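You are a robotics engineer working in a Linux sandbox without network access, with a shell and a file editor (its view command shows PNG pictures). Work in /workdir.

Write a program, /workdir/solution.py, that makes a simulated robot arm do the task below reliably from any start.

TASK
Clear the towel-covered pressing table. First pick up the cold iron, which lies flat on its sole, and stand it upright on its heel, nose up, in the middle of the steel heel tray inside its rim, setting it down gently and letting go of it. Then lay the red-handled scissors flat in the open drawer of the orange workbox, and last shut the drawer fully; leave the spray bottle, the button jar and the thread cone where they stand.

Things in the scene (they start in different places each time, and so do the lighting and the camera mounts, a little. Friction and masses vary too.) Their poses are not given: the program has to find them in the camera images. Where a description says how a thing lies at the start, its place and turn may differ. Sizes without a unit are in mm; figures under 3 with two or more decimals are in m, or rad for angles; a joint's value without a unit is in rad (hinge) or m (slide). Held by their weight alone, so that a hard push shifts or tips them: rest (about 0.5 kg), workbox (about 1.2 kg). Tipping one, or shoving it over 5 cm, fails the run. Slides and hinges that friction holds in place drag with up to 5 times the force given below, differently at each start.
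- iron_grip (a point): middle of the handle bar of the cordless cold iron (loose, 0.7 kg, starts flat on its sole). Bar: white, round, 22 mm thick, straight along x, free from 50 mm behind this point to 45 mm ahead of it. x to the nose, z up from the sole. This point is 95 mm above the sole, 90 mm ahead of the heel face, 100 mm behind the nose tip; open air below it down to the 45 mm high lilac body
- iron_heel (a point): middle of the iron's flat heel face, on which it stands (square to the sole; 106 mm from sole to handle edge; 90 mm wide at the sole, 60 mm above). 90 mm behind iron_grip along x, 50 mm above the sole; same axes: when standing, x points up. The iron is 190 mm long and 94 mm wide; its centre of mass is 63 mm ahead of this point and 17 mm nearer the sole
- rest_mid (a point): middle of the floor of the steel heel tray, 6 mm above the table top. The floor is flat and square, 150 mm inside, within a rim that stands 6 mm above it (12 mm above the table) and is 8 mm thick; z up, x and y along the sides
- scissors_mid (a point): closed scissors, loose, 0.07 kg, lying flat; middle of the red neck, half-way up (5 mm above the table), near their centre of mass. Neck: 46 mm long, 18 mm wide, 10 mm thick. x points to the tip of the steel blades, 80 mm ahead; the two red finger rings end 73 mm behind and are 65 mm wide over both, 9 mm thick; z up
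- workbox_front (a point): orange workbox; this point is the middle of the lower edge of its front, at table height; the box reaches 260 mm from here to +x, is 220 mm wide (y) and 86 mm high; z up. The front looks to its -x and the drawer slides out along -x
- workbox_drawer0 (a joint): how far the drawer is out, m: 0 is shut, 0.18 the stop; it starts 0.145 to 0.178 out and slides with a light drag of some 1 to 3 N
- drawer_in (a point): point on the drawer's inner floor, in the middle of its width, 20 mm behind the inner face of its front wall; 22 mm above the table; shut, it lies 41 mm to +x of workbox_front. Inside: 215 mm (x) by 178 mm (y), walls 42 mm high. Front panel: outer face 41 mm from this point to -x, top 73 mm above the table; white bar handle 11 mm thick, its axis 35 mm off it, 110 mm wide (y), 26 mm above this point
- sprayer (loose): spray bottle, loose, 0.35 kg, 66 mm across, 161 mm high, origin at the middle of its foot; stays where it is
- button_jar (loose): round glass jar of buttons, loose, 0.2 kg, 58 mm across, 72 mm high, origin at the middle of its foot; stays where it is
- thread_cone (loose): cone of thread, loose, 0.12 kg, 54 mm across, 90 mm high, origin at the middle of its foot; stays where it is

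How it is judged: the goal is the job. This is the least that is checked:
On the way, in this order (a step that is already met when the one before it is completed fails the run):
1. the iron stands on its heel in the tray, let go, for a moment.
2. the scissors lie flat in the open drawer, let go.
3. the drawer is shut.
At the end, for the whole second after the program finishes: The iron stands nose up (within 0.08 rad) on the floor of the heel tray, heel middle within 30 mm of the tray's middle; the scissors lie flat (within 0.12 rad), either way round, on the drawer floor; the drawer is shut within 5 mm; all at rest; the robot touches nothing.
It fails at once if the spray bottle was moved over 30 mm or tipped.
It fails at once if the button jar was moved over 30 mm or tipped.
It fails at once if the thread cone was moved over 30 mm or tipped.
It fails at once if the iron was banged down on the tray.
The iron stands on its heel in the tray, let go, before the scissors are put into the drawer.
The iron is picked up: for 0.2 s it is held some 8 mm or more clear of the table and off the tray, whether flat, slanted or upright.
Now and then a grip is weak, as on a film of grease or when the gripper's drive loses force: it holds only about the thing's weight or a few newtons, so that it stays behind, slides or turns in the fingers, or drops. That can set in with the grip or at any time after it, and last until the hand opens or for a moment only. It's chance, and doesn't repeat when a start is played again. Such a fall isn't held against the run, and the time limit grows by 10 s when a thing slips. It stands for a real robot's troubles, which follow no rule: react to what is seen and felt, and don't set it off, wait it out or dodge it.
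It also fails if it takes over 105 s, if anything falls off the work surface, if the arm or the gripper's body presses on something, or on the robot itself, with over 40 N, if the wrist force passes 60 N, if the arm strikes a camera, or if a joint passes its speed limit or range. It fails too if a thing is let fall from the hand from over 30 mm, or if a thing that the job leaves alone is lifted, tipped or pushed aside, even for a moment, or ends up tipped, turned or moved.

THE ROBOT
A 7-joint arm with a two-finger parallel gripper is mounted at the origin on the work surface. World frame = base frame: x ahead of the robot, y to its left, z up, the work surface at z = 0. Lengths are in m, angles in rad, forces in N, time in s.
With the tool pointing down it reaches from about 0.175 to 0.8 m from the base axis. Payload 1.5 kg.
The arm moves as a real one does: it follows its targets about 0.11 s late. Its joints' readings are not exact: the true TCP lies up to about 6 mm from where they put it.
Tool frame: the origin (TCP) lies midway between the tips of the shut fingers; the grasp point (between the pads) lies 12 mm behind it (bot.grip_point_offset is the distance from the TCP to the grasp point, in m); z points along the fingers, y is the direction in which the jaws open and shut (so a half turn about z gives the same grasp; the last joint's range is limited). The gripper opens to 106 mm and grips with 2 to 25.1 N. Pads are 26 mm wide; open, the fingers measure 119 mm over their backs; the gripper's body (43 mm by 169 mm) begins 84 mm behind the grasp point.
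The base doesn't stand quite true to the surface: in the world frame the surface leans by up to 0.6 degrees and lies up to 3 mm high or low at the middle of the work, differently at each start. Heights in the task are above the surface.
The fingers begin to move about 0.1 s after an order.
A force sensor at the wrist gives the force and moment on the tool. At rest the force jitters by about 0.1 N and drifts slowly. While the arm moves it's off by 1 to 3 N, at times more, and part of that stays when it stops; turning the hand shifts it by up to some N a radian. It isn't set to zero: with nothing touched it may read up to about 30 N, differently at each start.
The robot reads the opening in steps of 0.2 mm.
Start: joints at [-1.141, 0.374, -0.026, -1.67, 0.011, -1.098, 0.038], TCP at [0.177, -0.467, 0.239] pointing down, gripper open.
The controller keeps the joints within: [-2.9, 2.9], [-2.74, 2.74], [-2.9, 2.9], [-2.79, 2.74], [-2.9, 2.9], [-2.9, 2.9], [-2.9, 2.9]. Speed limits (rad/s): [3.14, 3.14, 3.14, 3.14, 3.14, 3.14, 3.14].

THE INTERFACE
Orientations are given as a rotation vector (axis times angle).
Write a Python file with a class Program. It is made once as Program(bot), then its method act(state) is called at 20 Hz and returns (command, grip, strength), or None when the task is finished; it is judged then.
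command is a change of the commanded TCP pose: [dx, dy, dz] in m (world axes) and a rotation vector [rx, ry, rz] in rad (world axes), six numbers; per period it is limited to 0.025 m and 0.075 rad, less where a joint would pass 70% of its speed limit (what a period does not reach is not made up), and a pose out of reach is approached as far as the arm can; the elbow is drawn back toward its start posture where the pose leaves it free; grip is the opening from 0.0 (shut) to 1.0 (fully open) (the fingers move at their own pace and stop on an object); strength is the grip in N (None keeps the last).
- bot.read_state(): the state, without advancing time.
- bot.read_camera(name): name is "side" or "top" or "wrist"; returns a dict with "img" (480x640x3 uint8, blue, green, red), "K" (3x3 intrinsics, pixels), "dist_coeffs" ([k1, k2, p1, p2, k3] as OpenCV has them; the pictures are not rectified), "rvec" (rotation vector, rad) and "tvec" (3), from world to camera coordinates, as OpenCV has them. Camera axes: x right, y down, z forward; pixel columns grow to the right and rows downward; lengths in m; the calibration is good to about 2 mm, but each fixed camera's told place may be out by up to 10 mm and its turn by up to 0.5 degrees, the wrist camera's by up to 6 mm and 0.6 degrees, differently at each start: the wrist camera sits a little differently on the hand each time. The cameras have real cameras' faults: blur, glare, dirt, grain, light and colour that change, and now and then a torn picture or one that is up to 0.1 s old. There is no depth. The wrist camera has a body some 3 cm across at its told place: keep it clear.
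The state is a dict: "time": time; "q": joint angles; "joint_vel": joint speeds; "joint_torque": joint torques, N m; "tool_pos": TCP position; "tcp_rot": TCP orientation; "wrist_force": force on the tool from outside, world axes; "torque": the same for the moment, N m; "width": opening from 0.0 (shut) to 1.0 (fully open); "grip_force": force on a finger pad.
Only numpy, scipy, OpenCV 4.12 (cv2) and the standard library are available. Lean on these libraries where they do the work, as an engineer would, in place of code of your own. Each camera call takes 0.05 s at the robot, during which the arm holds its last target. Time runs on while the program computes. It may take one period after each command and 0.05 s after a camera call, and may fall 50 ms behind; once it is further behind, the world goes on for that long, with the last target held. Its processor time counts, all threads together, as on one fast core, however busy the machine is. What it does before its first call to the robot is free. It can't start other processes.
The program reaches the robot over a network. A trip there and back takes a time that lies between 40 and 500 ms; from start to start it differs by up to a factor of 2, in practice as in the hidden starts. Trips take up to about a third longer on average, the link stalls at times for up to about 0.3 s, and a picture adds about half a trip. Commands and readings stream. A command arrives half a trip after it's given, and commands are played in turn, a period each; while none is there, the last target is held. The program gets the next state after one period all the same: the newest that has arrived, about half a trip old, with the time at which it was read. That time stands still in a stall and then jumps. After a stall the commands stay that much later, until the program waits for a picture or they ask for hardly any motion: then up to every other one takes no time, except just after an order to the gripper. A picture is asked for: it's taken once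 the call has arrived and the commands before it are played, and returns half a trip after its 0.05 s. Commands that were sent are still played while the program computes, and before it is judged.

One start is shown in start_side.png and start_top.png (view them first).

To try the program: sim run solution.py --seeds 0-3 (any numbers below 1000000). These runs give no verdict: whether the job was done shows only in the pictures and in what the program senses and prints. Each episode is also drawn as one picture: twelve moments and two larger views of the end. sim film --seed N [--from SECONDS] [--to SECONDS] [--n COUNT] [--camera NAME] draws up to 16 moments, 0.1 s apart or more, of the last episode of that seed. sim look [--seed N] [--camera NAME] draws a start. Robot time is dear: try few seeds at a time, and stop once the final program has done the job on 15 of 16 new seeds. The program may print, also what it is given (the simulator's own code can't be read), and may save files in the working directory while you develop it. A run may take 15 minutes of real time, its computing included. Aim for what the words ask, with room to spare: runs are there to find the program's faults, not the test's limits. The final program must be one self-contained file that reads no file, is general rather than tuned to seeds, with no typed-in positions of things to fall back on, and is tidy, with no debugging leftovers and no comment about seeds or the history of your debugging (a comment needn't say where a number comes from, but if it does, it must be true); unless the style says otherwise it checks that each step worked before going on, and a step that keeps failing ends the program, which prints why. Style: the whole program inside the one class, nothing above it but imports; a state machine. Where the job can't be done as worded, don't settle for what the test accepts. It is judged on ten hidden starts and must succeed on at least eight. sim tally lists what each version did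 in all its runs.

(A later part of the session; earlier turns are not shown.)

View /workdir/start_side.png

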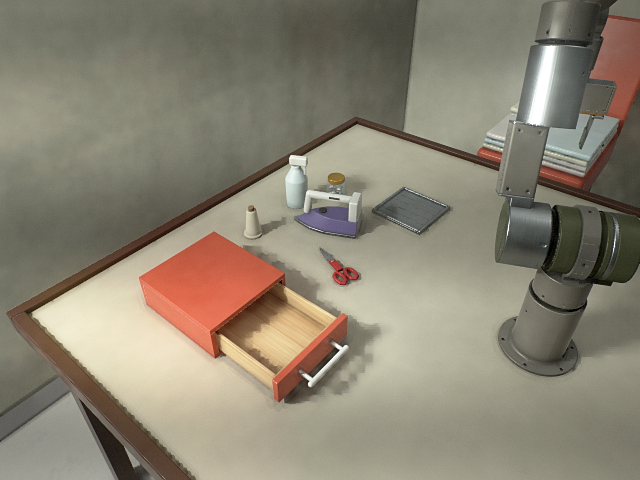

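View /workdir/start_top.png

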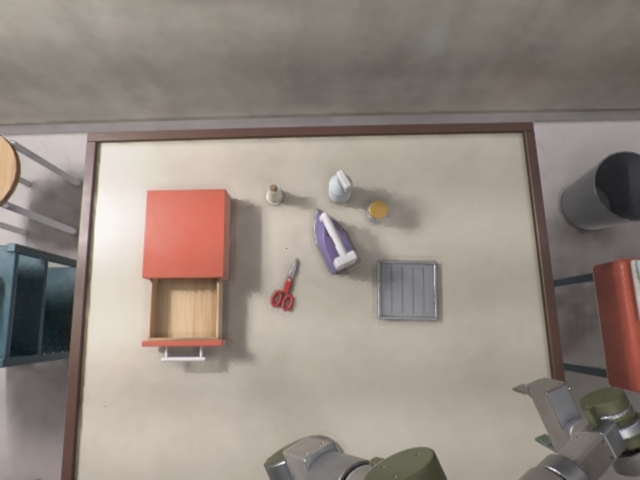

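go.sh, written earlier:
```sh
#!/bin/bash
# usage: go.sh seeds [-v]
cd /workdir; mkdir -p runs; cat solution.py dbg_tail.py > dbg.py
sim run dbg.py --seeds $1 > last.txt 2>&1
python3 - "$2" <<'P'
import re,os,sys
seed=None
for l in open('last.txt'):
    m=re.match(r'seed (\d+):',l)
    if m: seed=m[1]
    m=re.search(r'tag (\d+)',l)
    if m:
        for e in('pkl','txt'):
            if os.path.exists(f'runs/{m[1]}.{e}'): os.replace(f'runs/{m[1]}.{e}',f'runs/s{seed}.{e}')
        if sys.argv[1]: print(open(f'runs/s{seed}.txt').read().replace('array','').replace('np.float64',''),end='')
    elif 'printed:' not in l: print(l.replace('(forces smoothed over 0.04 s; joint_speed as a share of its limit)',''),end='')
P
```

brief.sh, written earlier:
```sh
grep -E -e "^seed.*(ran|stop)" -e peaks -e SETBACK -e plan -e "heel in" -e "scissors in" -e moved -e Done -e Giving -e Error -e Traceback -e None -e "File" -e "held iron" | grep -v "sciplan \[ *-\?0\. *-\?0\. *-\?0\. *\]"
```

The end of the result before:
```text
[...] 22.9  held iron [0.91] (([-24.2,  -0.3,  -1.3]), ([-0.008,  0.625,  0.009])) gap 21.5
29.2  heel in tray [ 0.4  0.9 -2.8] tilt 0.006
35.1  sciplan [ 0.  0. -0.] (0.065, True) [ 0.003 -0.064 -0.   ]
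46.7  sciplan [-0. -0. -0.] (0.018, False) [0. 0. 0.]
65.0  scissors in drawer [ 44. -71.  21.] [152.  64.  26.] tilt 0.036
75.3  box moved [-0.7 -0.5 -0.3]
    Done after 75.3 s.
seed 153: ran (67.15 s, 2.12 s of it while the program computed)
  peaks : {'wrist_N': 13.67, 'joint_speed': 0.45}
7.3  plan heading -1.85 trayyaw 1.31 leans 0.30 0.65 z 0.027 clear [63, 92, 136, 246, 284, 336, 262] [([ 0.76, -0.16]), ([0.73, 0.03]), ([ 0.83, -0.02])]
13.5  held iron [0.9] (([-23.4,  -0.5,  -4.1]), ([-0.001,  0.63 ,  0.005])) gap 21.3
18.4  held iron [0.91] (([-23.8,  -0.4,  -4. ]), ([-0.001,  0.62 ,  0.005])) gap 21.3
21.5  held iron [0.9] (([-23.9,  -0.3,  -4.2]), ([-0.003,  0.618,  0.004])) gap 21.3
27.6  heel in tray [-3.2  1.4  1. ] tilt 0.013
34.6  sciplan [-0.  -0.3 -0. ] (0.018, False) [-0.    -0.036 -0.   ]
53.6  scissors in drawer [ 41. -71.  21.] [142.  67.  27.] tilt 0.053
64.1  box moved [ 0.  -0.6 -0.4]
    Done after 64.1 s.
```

```bash
cd /workdir && cat -n solution.py | sed -n 1,480p
```

```bash
cd /workdir && cat -n solution.py | sed -n '481,$p'
```

```bash
cd /workdir && cat go.sh goexp.sh brief.sh dbg_tail.py exp_tail.py ed.py; sim tally | tail -30
```

```text
     1	from collections import Counter, deque
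     2	from itertools import product
     3	from types import SimpleNamespace
     4	
     5	import cv2
     6	import numpy as np
     7	from scipy.optimize import least_squares
     8	from scipy.spatial import ConvexHull
     9	from scipy.spatial.transform import Rotation
    10	
    11	
    12	class Program:
    13	    """Stands the iron in its tray, lays the scissors in the drawer and shuts the drawer.
    14	
    15	    A state machine: each state is a generator that yields one command per period and
    16	    returns the name of the next state. Things are found by matching their outlines to
    17	    colour borders, roughly in the fixed cameras and then closely in the wrist camera.
    18	    Poses are 4x4 matrices in metres; shapes are written in millimetres.
    19	    """
    20	
    21	    PERIOD = 0.05
    22	    FULL_GAP = 0.106
    23	    FULL_GRIP = 25.0
    24	    TRAVEL_HEIGHT = 0.23     # fingertips pass over the standing iron and the spray bottle
    25	    BUMP_FORCE = 22.0        # any move stops at this change of force
    26	    MAX_TRIES = 5            # entries into one state
    27	    FAINT_EDGE = 0.015       # colour change per pixel that only just counts as a border
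    28	    GOOD_MATCH = 0.40        # least match of an outline in the fixed cameras
    29	    GOOD_FIT = 0.5           # share of an outline that has to lie on borders
    30	    CARRY_CLEARANCE = 0.028  # under the iron: above the tray's rim and the scissors
    31	    # The pads hold the round bar almost like a pin: not level or upright against the iron's
    32	    # weight. So the iron is gripped near the front of the bar, carried at the slant at which it
    33	    # hangs, and rolled to and from that slant on the edge between sole and heel.
    34	    PIN = np.array([0.031, 0, 0])  # the grip on the bar, from iron_grip
    35	    BAR_DEPTH = 0.020        # bar's axis behind the fingertips
    36	    HEEL_EDGE = np.array([-0.09, 0, -0.095])
    37	    HANGING = -0.75          # pitch with the centre of mass below the grip
    38	    LANDING = -0.90          # pitch with the heel edge below the grip
    39	    UPRIGHT = -np.pi / 2
    40	    DRAWER_FLOOR = 0.022
    41	    FINGERS_DOWN = np.diag([1.0, -1.0, -1.0, 1.0])
    42	    SCISSORS_PLAN = np.array([(80, 0, 0), (40, 0, 0), (0, 0, 0), (-48, 33, 0), (-66, 28, 0),
    43	                              (-73, 16, 0), (-48, -33, 0), (-66, -28, 0), (-73, -16, 0)]) / 1000
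    44	    # Ways to grip the scissors (x, y, turn of the jaws, width): the neck; then, only to pull
    45	    # them from under the drawer, both rings, either ring lengthwise, and the blades.
    46	    SCISSORS_GRIPS = ((0, 0, 0, 0.018), (-0.047, 0, 0, 0.065), (-0.047, 0.025, np.pi / 2, 0.051),
    47	                      (-0.047, -0.025, np.pi / 2, 0.051), (0.038, 0, 0, 0.015))
    48	    IRON_HULL = np.array([(x, side * y, z) for side in (1, -1) for x, y, z in (
    49	        (-90, 45, -95), (-60, 46, -95), (-30, 46, -95), (0, 47, -95), (25, 42, -95), (48, 35, -95),
    50	        (75, 19, -95), (100, 3, -95), (-90, 15, -95), (-90, 30, -50), (-90, 30, -20), (-90, 30, 11))]) / 1000
    51	
    52	    def __init__(self, bot):
    53	        self.bot = bot
    54	        self.state = bot.read_state()
    55	        self.forces = deque(maxlen=5)
    56	        self.target = self.tool()
    57	        self.opening, self.strength = 1.0, self.FULL_GRIP
    58	        self.lens_maps = {}
    59	        self.told_mount = None
    60	        self.mount_fix = np.eye(4)
    61	        self.make_shapes()
    62	        self.iron = self.tray = self.scissors = self.case = self.drawer = None
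    63	        self.bystanders = []
    64	        self.held = None        # pose of the carried thing in the tool frame
    65	        self.plan = None        # how the iron gets to the tray
    66	        self.tries = Counter()
    67	        self.trouble = "no trouble noted"
    68	        self.phase, self.activity = "calibrate", None
    69	
    70	    def act(self, state):
    71	        self.state = state
    72	        self.forces.append(np.asarray(state["wrist_force"], float))
    73	        while self.phase != "done":
    74	            if self.activity is None:
    75	                self.tries[self.phase] += 1
    76	                if self.tries[self.phase] > self.MAX_TRIES:
    77	                    print(f"Giving up: '{self.phase}' keeps failing ({self.trouble}).")
    78	                    return None
    79	                self.activity = getattr(self, self.phase)()
    80	            try:
    81	                return next(self.activity), self.opening, self.strength
    82	            except StopIteration as end:
    83	                self.phase, self.activity = end.value, None
    84	        print(f"Done after {state['time']:.1f} s.")
    85	        return None
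    86	
    87	    def setback(self, trouble, next_state):
    88	        self.trouble = trouble
    89	        print(f"{self.state['time']:.1f} s, {self.phase}: {trouble}")
    90	        return next_state
    91	
    92	    # -------------------------------------------------------------------- states
    93	
    94	    def calibrate(self):
    95	        """Find the wrist camera's true mount from the fingers in its picture."""
    96	        yield from self.wait(0.4)
    97	        self.target = self.tool()
    98	        view = self.take_view("wrist")
    99	        view.hidden = []
   100	        fingers = SimpleNamespace(colour="dark", groups=[self.hand_parts()])
   101	        params, share = self.fit(
   102	            view, fingers, lambda p: [np.linalg.inv(view.T) @ self.nudge(p[:3], p[3:]) @ self.told_mount],
   103	            np.zeros(6), [0.003] * 3 + [0.004] * 3, 18)
   104	        if share < 0.7:
   105	            yield from self.move(self.lifted(self.target, 0.02))
   106	            return self.setback("the fingers are not clear in the wrist picture", "calibrate")
   107	        self.mount_fix = self.nudge(params[:3], params[3:])
   108	        return "survey"
   109	
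   110	    def survey(self):
   111	        """Find everything in the fixed cameras."""
   112	        views = [self.take_view("top"), self.take_view("side")]
   113	        middle = self.blob_places(views, "red", 0.12, 0.086, [], 1)[0] * (1, 1, 0)
   114	        cases = [self.pose(middle, yaw) @ self.pose((-0.13, 0, 0)) for yaw in np.arange(-4, 5) * 0.2]
   115	        box_match, (self.case, self.drawer) = self.search(
   116	            views, "box", [[T, T @ self.pose((-0.16, 0, 0))] for T in cases], 30)
   117	        taken = self.box_bodies()
   118	        iron_match, self.iron = self.search_iron(views, taken, [0])
   119	        taken += self.iron_bodies()[:1]
   120	        places = self.blob_places(views, "blue", 0.08, 0.006, taken, 4)
   121	        tray_match, (self.tray,) = self.search(
   122	            views, "tray", [[self.pose(p, k * np.pi / 12)] for p in places for k in range(6)])
   123	        taken.append(self.tray_body())
   124	        self.bystanders = []
   125	        # The jar's lid, the spray bottle's belly and the cone's tip.
   126	        for colour, size, level, radius, height in (("gold", 0.028, 0.068, 0.029, 0.072),
   127	                                                    ("blue", 0.033, 0.060, 0.033, 0.161),
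   128	                                                    ("gold", 0.008, 0.086, 0.027, 0.090)):
   129	            place = self.blob_places(views, colour, size, level, taken, 1)[0]
   130	            taken.append(self.body(self.pose(place), (0, 0), radius, min(height, 0.12)))
   131	            self.bystanders.append(self.body(self.pose(place), (0, 0), radius + 0.012, height + 0.008))
   132	        if min(box_match, iron_match, tray_match) < self.GOOD_MATCH:
   133	            yield from self.wait(0.3)
   134	            return self.setback("not everything is found in the fixed cameras", "survey")
   135	        self.scissors = self.search_scissors(views, [0])
   136	        return "measure_tray"
   137	
   138	    def measure_tray(self):
   139	        seen = yield from self.inspect("tray", [self.tray], self.tray, -0.6)
   140	        if seen is None:
   141	            yield from self.clear_view()
   142	            return self.setback("the tray is not seen from the wrist", "survey")
   143	        self.tray = seen[0]
   144	        return "grip_iron"
   145	
   146	    def find_iron(self):
   147	        """Find the iron again after it was lost, and the tray, which it may have shifted."""
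   148	        self.set_gap(self.FULL_GAP)
   149	        yield from self.clear_view()
   150	        views = [self.take_view("top"), self.take_view("side")]
   151	        match, iron = self.search_iron(views, self.box_bodies(), [0, self.UPRIGHT])
   152	        if match < self.GOOD_MATCH:
   153	            return self.setback("the iron is not found on its sole or its heel", "find_iron")
   154	        self.iron = iron
   155	        if np.linalg.norm((iron - self.tray)[:2, 3]) < 0.22:
   156	            yield from self.look_at(self.tray, -0.6, 0.26)
   157	            seen = self.measure("tray", [self.tray], hidden=[(part, iron) for part in self.shapes["iron"].groups[0]])
   158	            self.tray = self.tray if seen is None else seen[0]
   159	        return "grip_iron"
   160	
   161	    def grip_iron(self):
   162	        yaw, pitch = self.iron_angles(self.iron)
   163	        height = 0.3 if pitch < self.HANGING else self.TRAVEL_HEIGHT
   164	        seen = yield from self.inspect("iron", [self.iron], self.iron, yaw, height, lean=0.03)
   165	        if seen is None:
   166	            return self.setback("the iron is not seen from the wrist", "find_iron")
   167	        self.iron = seen[0]
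   168	        if self.iron_is_placed():
   169	            return "measure_box"
   170	        self.plan = self.plan_iron()
   171	        grasp = self.iron @ self.iron_grasp(self.plan.pick_lean)
   172	        self.set_gap(0.062)
   173	        yield from self.move(grasp @ self.pose((0, 0, -0.06)), settle=False)
   174	        reached = yield from self.move(grasp, 0.12, limit=10)
   175	        if reached:
   176	            yield from self.close(0.022)
   177	        if not reached or not 0.017 < self.gap() < 0.027:
   178	            yield from self.let_go(0.062)
   179	            return self.setback("the iron's handle is not between the fingers", "grip_iron")
   180	        return "lift_iron"
   181	
   182	    def lift_iron(self):
   183	        """Roll the iron toward its hanging slant, letting it swivel in the pads, and lift it."""
   184	        grasp = self.iron_grasp(self.plan.carry_lean)
   185	        self.held = np.linalg.inv(grasp)
   186	        pitch = self.LANDING if self.iron_angles(self.iron)[1] < self.HANGING else 0.7 * self.HANGING
   187	        roll = self.rolling(self.iron, pitch, self.plan.carry_lean - self.plan.pick_lean)
   188	        self.strength = self.FULL_GRIP / 2
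   189	        yield from self.follow(roll, 0.11, 0.5, settle=False, holding=True)
   190	        self.strength = self.FULL_GRIP
   191	        yield from self.carry(self.plan.route[:1], 0.11, 0.5)
   192	        return self.judge_iron_hold() or "carry_iron"
   193	
   194	    def carry_iron(self):
   195	        over_tray = self.iron_over_tray(self.plan.heading, self.LANDING, 0.016)
   196	        if not (yield from self.carry(self.plan.route + [over_tray], 0.2, 0.9)) and self.gap() > 0.015:
   197	            return self.setback("the iron bumped into something", "put_iron_back")
   198	        return self.judge_iron_hold() or "land_iron"
   199	
   200	    def land_iron(self):
   201	        """Set the heel edge down on the tray's floor."""
   202	        pitch = self.iron_angles(self.target @ self.held)[1]
   203	        yield from self.carry([self.iron_over_tray(self.plan.heading, pitch, 0.012)], 0.05, 0.3)
   204	        felt = yield from self.touch((0, 0, -1), 0.035, 0.009, 3.0)
   205	        return (self.judge_iron_hold()
   206	                or ("stand_iron" if felt else self.setback("the tray is not felt", "put_iron_back")))
   207	
   208	    def stand_iron(self):
   209	        yield from self.set_iron_down(self.UPRIGHT, 0)
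   210	        seen = self.measure("iron", [self.iron], lean=0.1)
   211	        if seen is not None:
   212	            self.iron = seen[0]
   213	            if self.iron_is_placed():
   214	                return "measure_box"
   215	        return self.setback("the iron is not seen standing in the middle of the tray", "find_iron")
   216	
   217	    def put_iron_back(self):
   218	        """Lay the iron down where it was, to take a fresh grip."""
   219	        route = self.plan.route
   220	        passed = int(np.argmin([np.linalg.norm((T - self.target @ self.held)[:2, 3]) for T in route]))
   221	        grasp = self.iron_grasp(self.plan.carry_lean)
   222	        yield from self.follow([T @ grasp for T in route[passed::-1]], 0.2, 0.9, holding=True)
   223	        if self.gap() > 0.015:
   224	            seen = self.measure_held_iron()
   225	            self.held = self.held if seen is None else seen
   226	            yield from self.touch((0, 0, -1), 0.13, 0.015, 3.0)
   227	        if self.gap() < 0.015:
   228	            return self.setback("the iron slipped out of the fingers", "find_iron")
   229	        lean = np.arctan2(-self.held[2, 0], self.held[0, 0])
   230	        yield from self.set_iron_down(self.iron_angles(self.iron)[1], self.plan.pick_lean - lean)
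   231	        return "grip_iron"
   232	
   233	    def measure_box(self):
   234	        if not (yield from self.inspect_drawer()):
   235	            return self.setback("the workbox is not seen from the wrist", "measure_box")
   236	        return "find_scissors" if self.scissors is None else "grip_scissors"
   237	
   238	    def find_scissors(self):
   239	        """Look for lost scissors, on the table or in the drawer."""
   240	        self.set_gap(self.FULL_GAP)
   241	        yield from self.clear_view()
   242	        self.scissors = self.search_scissors([self.take_view("top"), self.take_view("side")], [0, self.DRAWER_FLOOR])
   243	        if self.scissors is None:
   244	            return self.setback("the scissors are not in sight", "find_scissors")
   245	        return "grip_scissors" if self.scissors_on_table() else "check_scissors"
   246	
   247	    def grip_scissors(self):
   248	        hidden = self.box_parts() if self.scissors_on_table() else []
   249	        seen = yield from self.inspect("scissors", [self.scissors], self.pose(0.5 * self.way_out()) @ self.scissors,
   250	                                       self.wrap(self.yaw_of(self.scissors), np.pi), hidden=hidden)
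   251	        if seen is None:
   252	            return self.setback("the scissors are not seen from the wrist", "find_scissors")
   253	        self.scissors = seen[0]
   254	        self.held, width, trapped = self.plan_scissors()
   255	        self.set_gap(width + 0.017)
   256	        grasp = self.scissors @ np.linalg.inv(self.held)
   257	        reached = yield from self.follow([self.lifted(grasp, 0.2), self.lifted(grasp, 0.035)], 0.25, 1.1, 10)
   258	        if reached:
   259	            closer = self.measure("scissors", seen, hidden=hidden)
   260	            if closer is not None and np.linalg.norm((closer[0] - seen[0])[:3, 3]) < 0.012:
   261	                self.scissors = closer[0]
   262	            grasp = self.scissors @ np.linalg.inv(self.held)
   263	            reached = yield from self.move(self.lifted(grasp, 0.008), 0.1, limit=10)
   264	        if reached:
   265	            yield from self.touch((0, 0, -1), 0.02, 0.008, 2.5)
   266	            yield from self.move(self.lifted(self.target, 0.001))
   267	            yield from self.close(width)
   268	        if abs(self.gap() - width) > 0.006:
   269	            yield from self.let_go(width + 0.017)
   270	            return self.setback("the scissors are not between the fingers", "grip_scissors")
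   271	        return "free_scissors" if trapped else "carry_scissors"
   272	
   273	    def free_scissors(self):
   274	        """Slide the scissors along the table, out from under the drawer."""
   275	        gap, way = self.gap(), self.way_out()
   276	        yield from self.move(self.pose(way + (0, 0, 0.0015)) @ self.target, 0.08, limit=10)
   277	        self.scissors = self.pose(way) @ self.scissors
   278	        yield from self.let_go(gap + 0.017)
   279	        return "grip_scissors"
   280	
   281	    def carry_scissors(self):
   282	        grasp = self.target
   283	        yield from self.move(self.lifted(grasp, 0.018), 0.1)
   284	        if not self.scissors_sit_well():
   285	            if self.gap() > 0.012:
   286	                self.strength = 3.0
   287	                yield from self.move(self.lifted(grasp, 0.002), 0.03, limit=6)
   288	            yield from self.let_go(0.036)
   289	            return self.setback("the scissors slipped as they were lifted", "grip_scissors")
   290	        yield from self.carry(self.scissors_route(), 0.25, 1.0)
   291	        if self.gap() < 0.012:
   292	            return self.setback("the scissors slipped out of the fingers", "find_scissors")
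   293	        return "lay_scissors"
   294	
   295	    def lay_scissors(self):
   296	        if not self.scissors_sit_well():
   297	            self.strength = 3.0  # lets the floor turn them level
   298	        place = self.scissors_place()
   299	        if (yield from self.carry([self.lifted(place, 0.05), self.lifted(place, 0.009)], 0.1, 0.5, limit=7)):
   300	            yield from self.touch((0, 0, -1), 0.025, 0.008, 2.5)
   301	        if self.gap() > 0.012 and (self.target @ self.held - place)[2, 3] > 0.012:
   302	            yield from self.move(self.lifted(self.target, 0.12 - self.target[2, 3]), 0.15)
   303	            self.case, self.drawer = self.measure("box", [self.case, self.drawer]) or (self.case, self.drawer)
   304	            return self.setback("the scissors met something above the drawer's floor", "lay_scissors")
   305	        self.scissors = place
   306	        yield from self.let_go(0.036)
   307	        return "check_scissors"
   308	
   309	    def check_scissors(self):
   310	        if not (yield from self.inspect_drawer()):
   311	            return self.setback("the workbox is not seen from the wrist", "check_scissors")
   312	        seen = self.measure("scissors", [self.scissors], lean=0.05)
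   313	        if seen is None:
   314	            return self.setback("the scissors are not seen in the drawer", "find_scissors")
   315	        self.scissors = seen[0]
   316	        if not self.scissors_are_placed():
   317	            return self.setback("the scissors do not lie flat in the drawer", "grip_scissors")
   318	        return "shut_drawer"
   319	
   320	    def shut_drawer(self):
   321	        """Push on the handle with both fingers and feel for the stop.
   322	
   323	        The box slides easily, so the fingers also wipe downward, which loads it onto the table."""
   324	        def pushing(out):
   325	            return self.case @ self.pose((-out - 0.055, 0, 0.018 + 0.095 * out)) @ self.FINGERS_DOWN
   326	
   327	        self.set_gap(0.04)
   328	        out = self.drawer_out()
   329	        start = pushing(out + 0.018)
   330	        if (yield from self.follow([self.lifted(start, 0.12), start], 0.25, 1.1, 10)):
   331	            yield from self.move(pushing(min(out, 0.010)), 0.09)
   332	            for _ in range(3):
   333	                left = (np.linalg.inv(self.target) @ pushing(0))[0, 3]
   334	                if left > 0.003:
   335	                    yield from self.touch(self.case[:3, 0], left + 0.007, 0.009, 2.5)
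   336	            out = max(0, (np.linalg.inv(self.tool()) @ pushing(0))[0, 3])
   337	            self.drawer = self.case @ self.pose((-out, 0, 0))
   338	        yield from self.move(self.target @ self.pose((-0.02, 0, 0)), 0.1, settle=False)
   339	        return "check_drawer"
   340	
   341	    def check_drawer(self):
   342	        yield from self.look_at(self.case @ self.pose((-0.005, 0, 0)), self.yaw_of(self.case))
   343	        slit = np.median([self.measure_slit() for _ in range(3)])
   344	        if slit < 0.0012:
   345	            return "done"
   346	        self.drawer = self.case @ self.pose((-slit, 0, 0))
   347	        yield from self.inspect_drawer()
   348	        return self.setback(f"the drawer is still {1000 * slit:.0f} mm out", "shut_drawer")
   349	
   350	    # ------------------------------------------------------------- checks of a step
   351	
   352	    def measure(self, name, poses, lean=1e-4, hidden=()):
   353	        """Close poses of a thing from wrist pictures, once two of them agree; else None."""
   354	        fits = []
   355	        for _ in range(4):
   356	            view = self.take_view("wrist")
   357	            view.hidden += hidden
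   358	            start = max((self.moved(poses, (0, 0, 0), (0, 0, turn)) for turn in np.arange(-4, 5) * 0.12),
   359	                        key=lambda guess: self.best_shift(view, self.shapes[name], guess, 30)[0])
   360	            seen, share = self.refit(view, name, start, 30, 0.02, 0.1, 0.003, lean)
   361	            if share > self.GOOD_FIT:
   362	                if any(np.abs(np.subtract(seen, other))[:, :3, 3].max() < 0.003 for other in fits):
   363	                    return seen
   364	                fits.append(seen)
   365	        return None
   366	
   367	    def inspect(self, name, poses, spot, yaw, height=TRAVEL_HEIGHT, lean=1e-4, hidden=()):
   368	        """Measure a thing from above a spot, stepping aside if glare or dirt hides it."""
   369	        self.set_gap(self.FULL_GAP)
   370	        for aside in ((0, 0, 0), (-0.04, 0.05, 0), (0.01, -0.06, 0)):
   371	            yield from self.look_at(self.pose(aside) @ spot, yaw, height)
   372	            seen = self.measure(name, poses, lean, hidden)
   373	            if seen is not None:
   374	                return seen
   375	        return None
   376	
   377	    def inspect_drawer(self):
   378	        seen = yield from self.inspect("box", [self.case, self.drawer],
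   379	                                       self.between(self.case, self.drawer, 0.4), self.yaw_of(self.case))
   380	        if seen is not None:
   381	            self.case, self.drawer = seen
   382	        return seen is not None
   383	
   384	    def measure_slit(self):
   385	        """Width of what is not orange between the drawer's panel and the box, seen from above."""
   386	        view = self.take_view("wrist")
   387	        xs = np.arange(-0.19, 0.09, 0.0005)
   388	        grid = np.stack(np.meshgrid(xs, np.linspace(-0.08, 0.08, 17), [0.075], indexing="ij"), axis=-1)
   389	        pixels = self.project(view, self.case, grid.reshape(-1, 3)).reshape(len(xs), -1, 2)
   390	        red = np.median(self.sample(self.colour_map(view, "orange"), pixels), axis=1)
   391	        orange = red / max(np.median(red[xs > 0.06]), 0.1)
   392	        panel = np.argmax(orange > 0.7)
   393	        if orange[panel] <= 0.7 or xs[panel] > 0.05:
   394	            return np.inf
   395	        return 0.0005 * np.clip((0.75 - orange[panel + 8:]) / 0.5, 0, 1).sum()
   396	
   397	    def measure_held(self, name, pivot, spread):
   398	        """Pose in the hand of a thing that may have turned about the jaws' axis; else None."""
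   399	        shape = self.shapes[name]
   400	        centre = self.pose(pivot)
   401	        for _ in range(3):
   402	            view = self.take_view("wrist")
   403	
   404	            def poses_of(p):
   405	                return [view.tool @ centre @ self.nudge(p[:3], p[3:]) @ np.linalg.inv(centre) @ self.held]
   406	
   407	            starts = [np.array([0, 0, 0, 0, turn, 0]) for turn in np.r_[0, np.arange(-5, 6) * 0.15]]
   408	            starts[1:] = sorted(starts[1:], key=lambda p: -self.best_shift(view, shape, poses_of(p), 24)[0])
   409	            fits = [self.fit(view, shape, poses_of, p, spread, 24) for p in starts[:3]]
   410	            params, share = max(fits, key=lambda result: result[1] - 0.1 * abs(result[0][4]))
   411	            if share > self.GOOD_FIT:
   412	                return np.linalg.inv(view.tool) @ poses_of(params)[0]
   413	        return None
   414	
   415	    def measure_held_iron(self):
   416	        return self.measure_held("iron", (0, 0, -self.BAR_DEPTH), (0.008, 0.001, 0.005, 0.02, 0.1, 0.02))
   417	
   418	    def judge_iron_hold(self):
   419	        """None if the iron sits well in the hand, else the state that puts things right."""
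   420	        if self.gap() < 0.015:
   421	            return self.setback("the iron slipped out of the fingers", "find_iron")
   422	        seen = self.measure_held_iron()
   423	        if seen is None:
   424	            return self.setback("the iron is not seen in the hand", "put_iron_back")
   425	        turned = self.angle_between(seen, self.held)
   426	        slid = np.linalg.norm(self.apply(seen - self.held, self.PIN))
   427	        self.held = seen
   428	        if turned > 0.25 or slid > 0.012:
   429	            return self.setback(f"the iron turned {turned:.2f} rad and slid {1000 * slid:.0f} mm "
   430	                                "in the fingers", "put_iron_back")
   431	        return None
   432	
   433	    def scissors_sit_well(self):
   434	        if self.gap() < 0.012:
   435	            return False
   436	        seen = self.measure_held("scissors", (0, 0, -0.005), (0.006, 0.001, 0.0015, 0.02, 0.1, 0.02))
   437	        if seen is None or self.angle_between(seen, self.held) > 0.25:
   438	            return False
   439	        if self.angle_between(seen, self.held) > 0.12 or np.linalg.norm((seen - self.held)[:3, 3]) > 0.005:
   440	            self.held = seen
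   441	        return True
   442	
   443	    def iron_is_placed(self):
   444	        heel = self.apply(np.linalg.inv(self.tray) @ self.iron, np.array([-0.09, 0, -0.045]))
   445	        return self.iron[2, 0] > np.cos(0.07) and np.hypot(*heel[:2]) < 0.02
   446	
   447	    def scissors_on_table(self):
   448	        return (self.scissors - self.case)[2, 3] < 0.005 + self.DRAWER_FLOOR / 2
   449	
   450	    def scissors_are_placed(self):
   451	        T = np.linalg.inv(self.drawer) @ self.scissors
   452	        ends = self.apply(T, self.SCISSORS_PLAN)
   453	        return (abs(T[2, 2]) > np.cos(0.12) and abs(T[2, 3] - self.DRAWER_FLOOR - 0.005) < 0.012
   454	                and np.all(np.abs(ends[:, 1]) < 0.095) and np.all(np.abs(ends[:, 0] - 0.128) < 0.113))
   455	
   456	    def drawer_out(self):
   457	        return (np.linalg.inv(self.drawer) @ self.case)[0, 3]
   458	
   459	    # ------------------------------------------------------------------ planning
   460	
   461	    def body(self, T, half, radius, height):
   462	        """Obstacle: an upright block on the table, its plan a rectangle grown by a radius."""
   463	        return SimpleNamespace(T=self.pose(T[:3, 3] * (1, 1, 0), self.yaw_of(T)),
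   464	                               half=np.array(half), radius=radius, height=height)
   465	
   466	    def box_bodies(self):
   467	        """The case, the drawer's panel, its handle, and the drawer itself."""
   468	        return [self.body(self.case @ self.pose((0.1365, 0, 0)), (0.1235, 0.11), 0, 0.086),
   469	                self.body(self.drawer @ self.pose((0.0065, 0, 0)), (0.0065, 0.106), 0, 0.073),
   470	                self.body(self.drawer @ self.pose((-0.02, 0, 0)), (0.02, 0.055), 0, 0.054),
   471	                self.body(self.drawer @ self.pose((0.11, 0, 0)), (0.1, 0.096), 0, 0.064)]
   472	
   473	    def box_parts(self):
   474	        return [(part, T) for group, T in zip(self.shapes["box"].groups, (self.case, self.drawer)) for part in group]
   475	
   476	    def tray_body(self):
   477	        return self.body(self.tray, (0.083, 0.083), 0, 0.012)
   478	
   479	    def iron_bodies(self):
   480	        yaw, pitch = self.iron_angles(self.iron)
```

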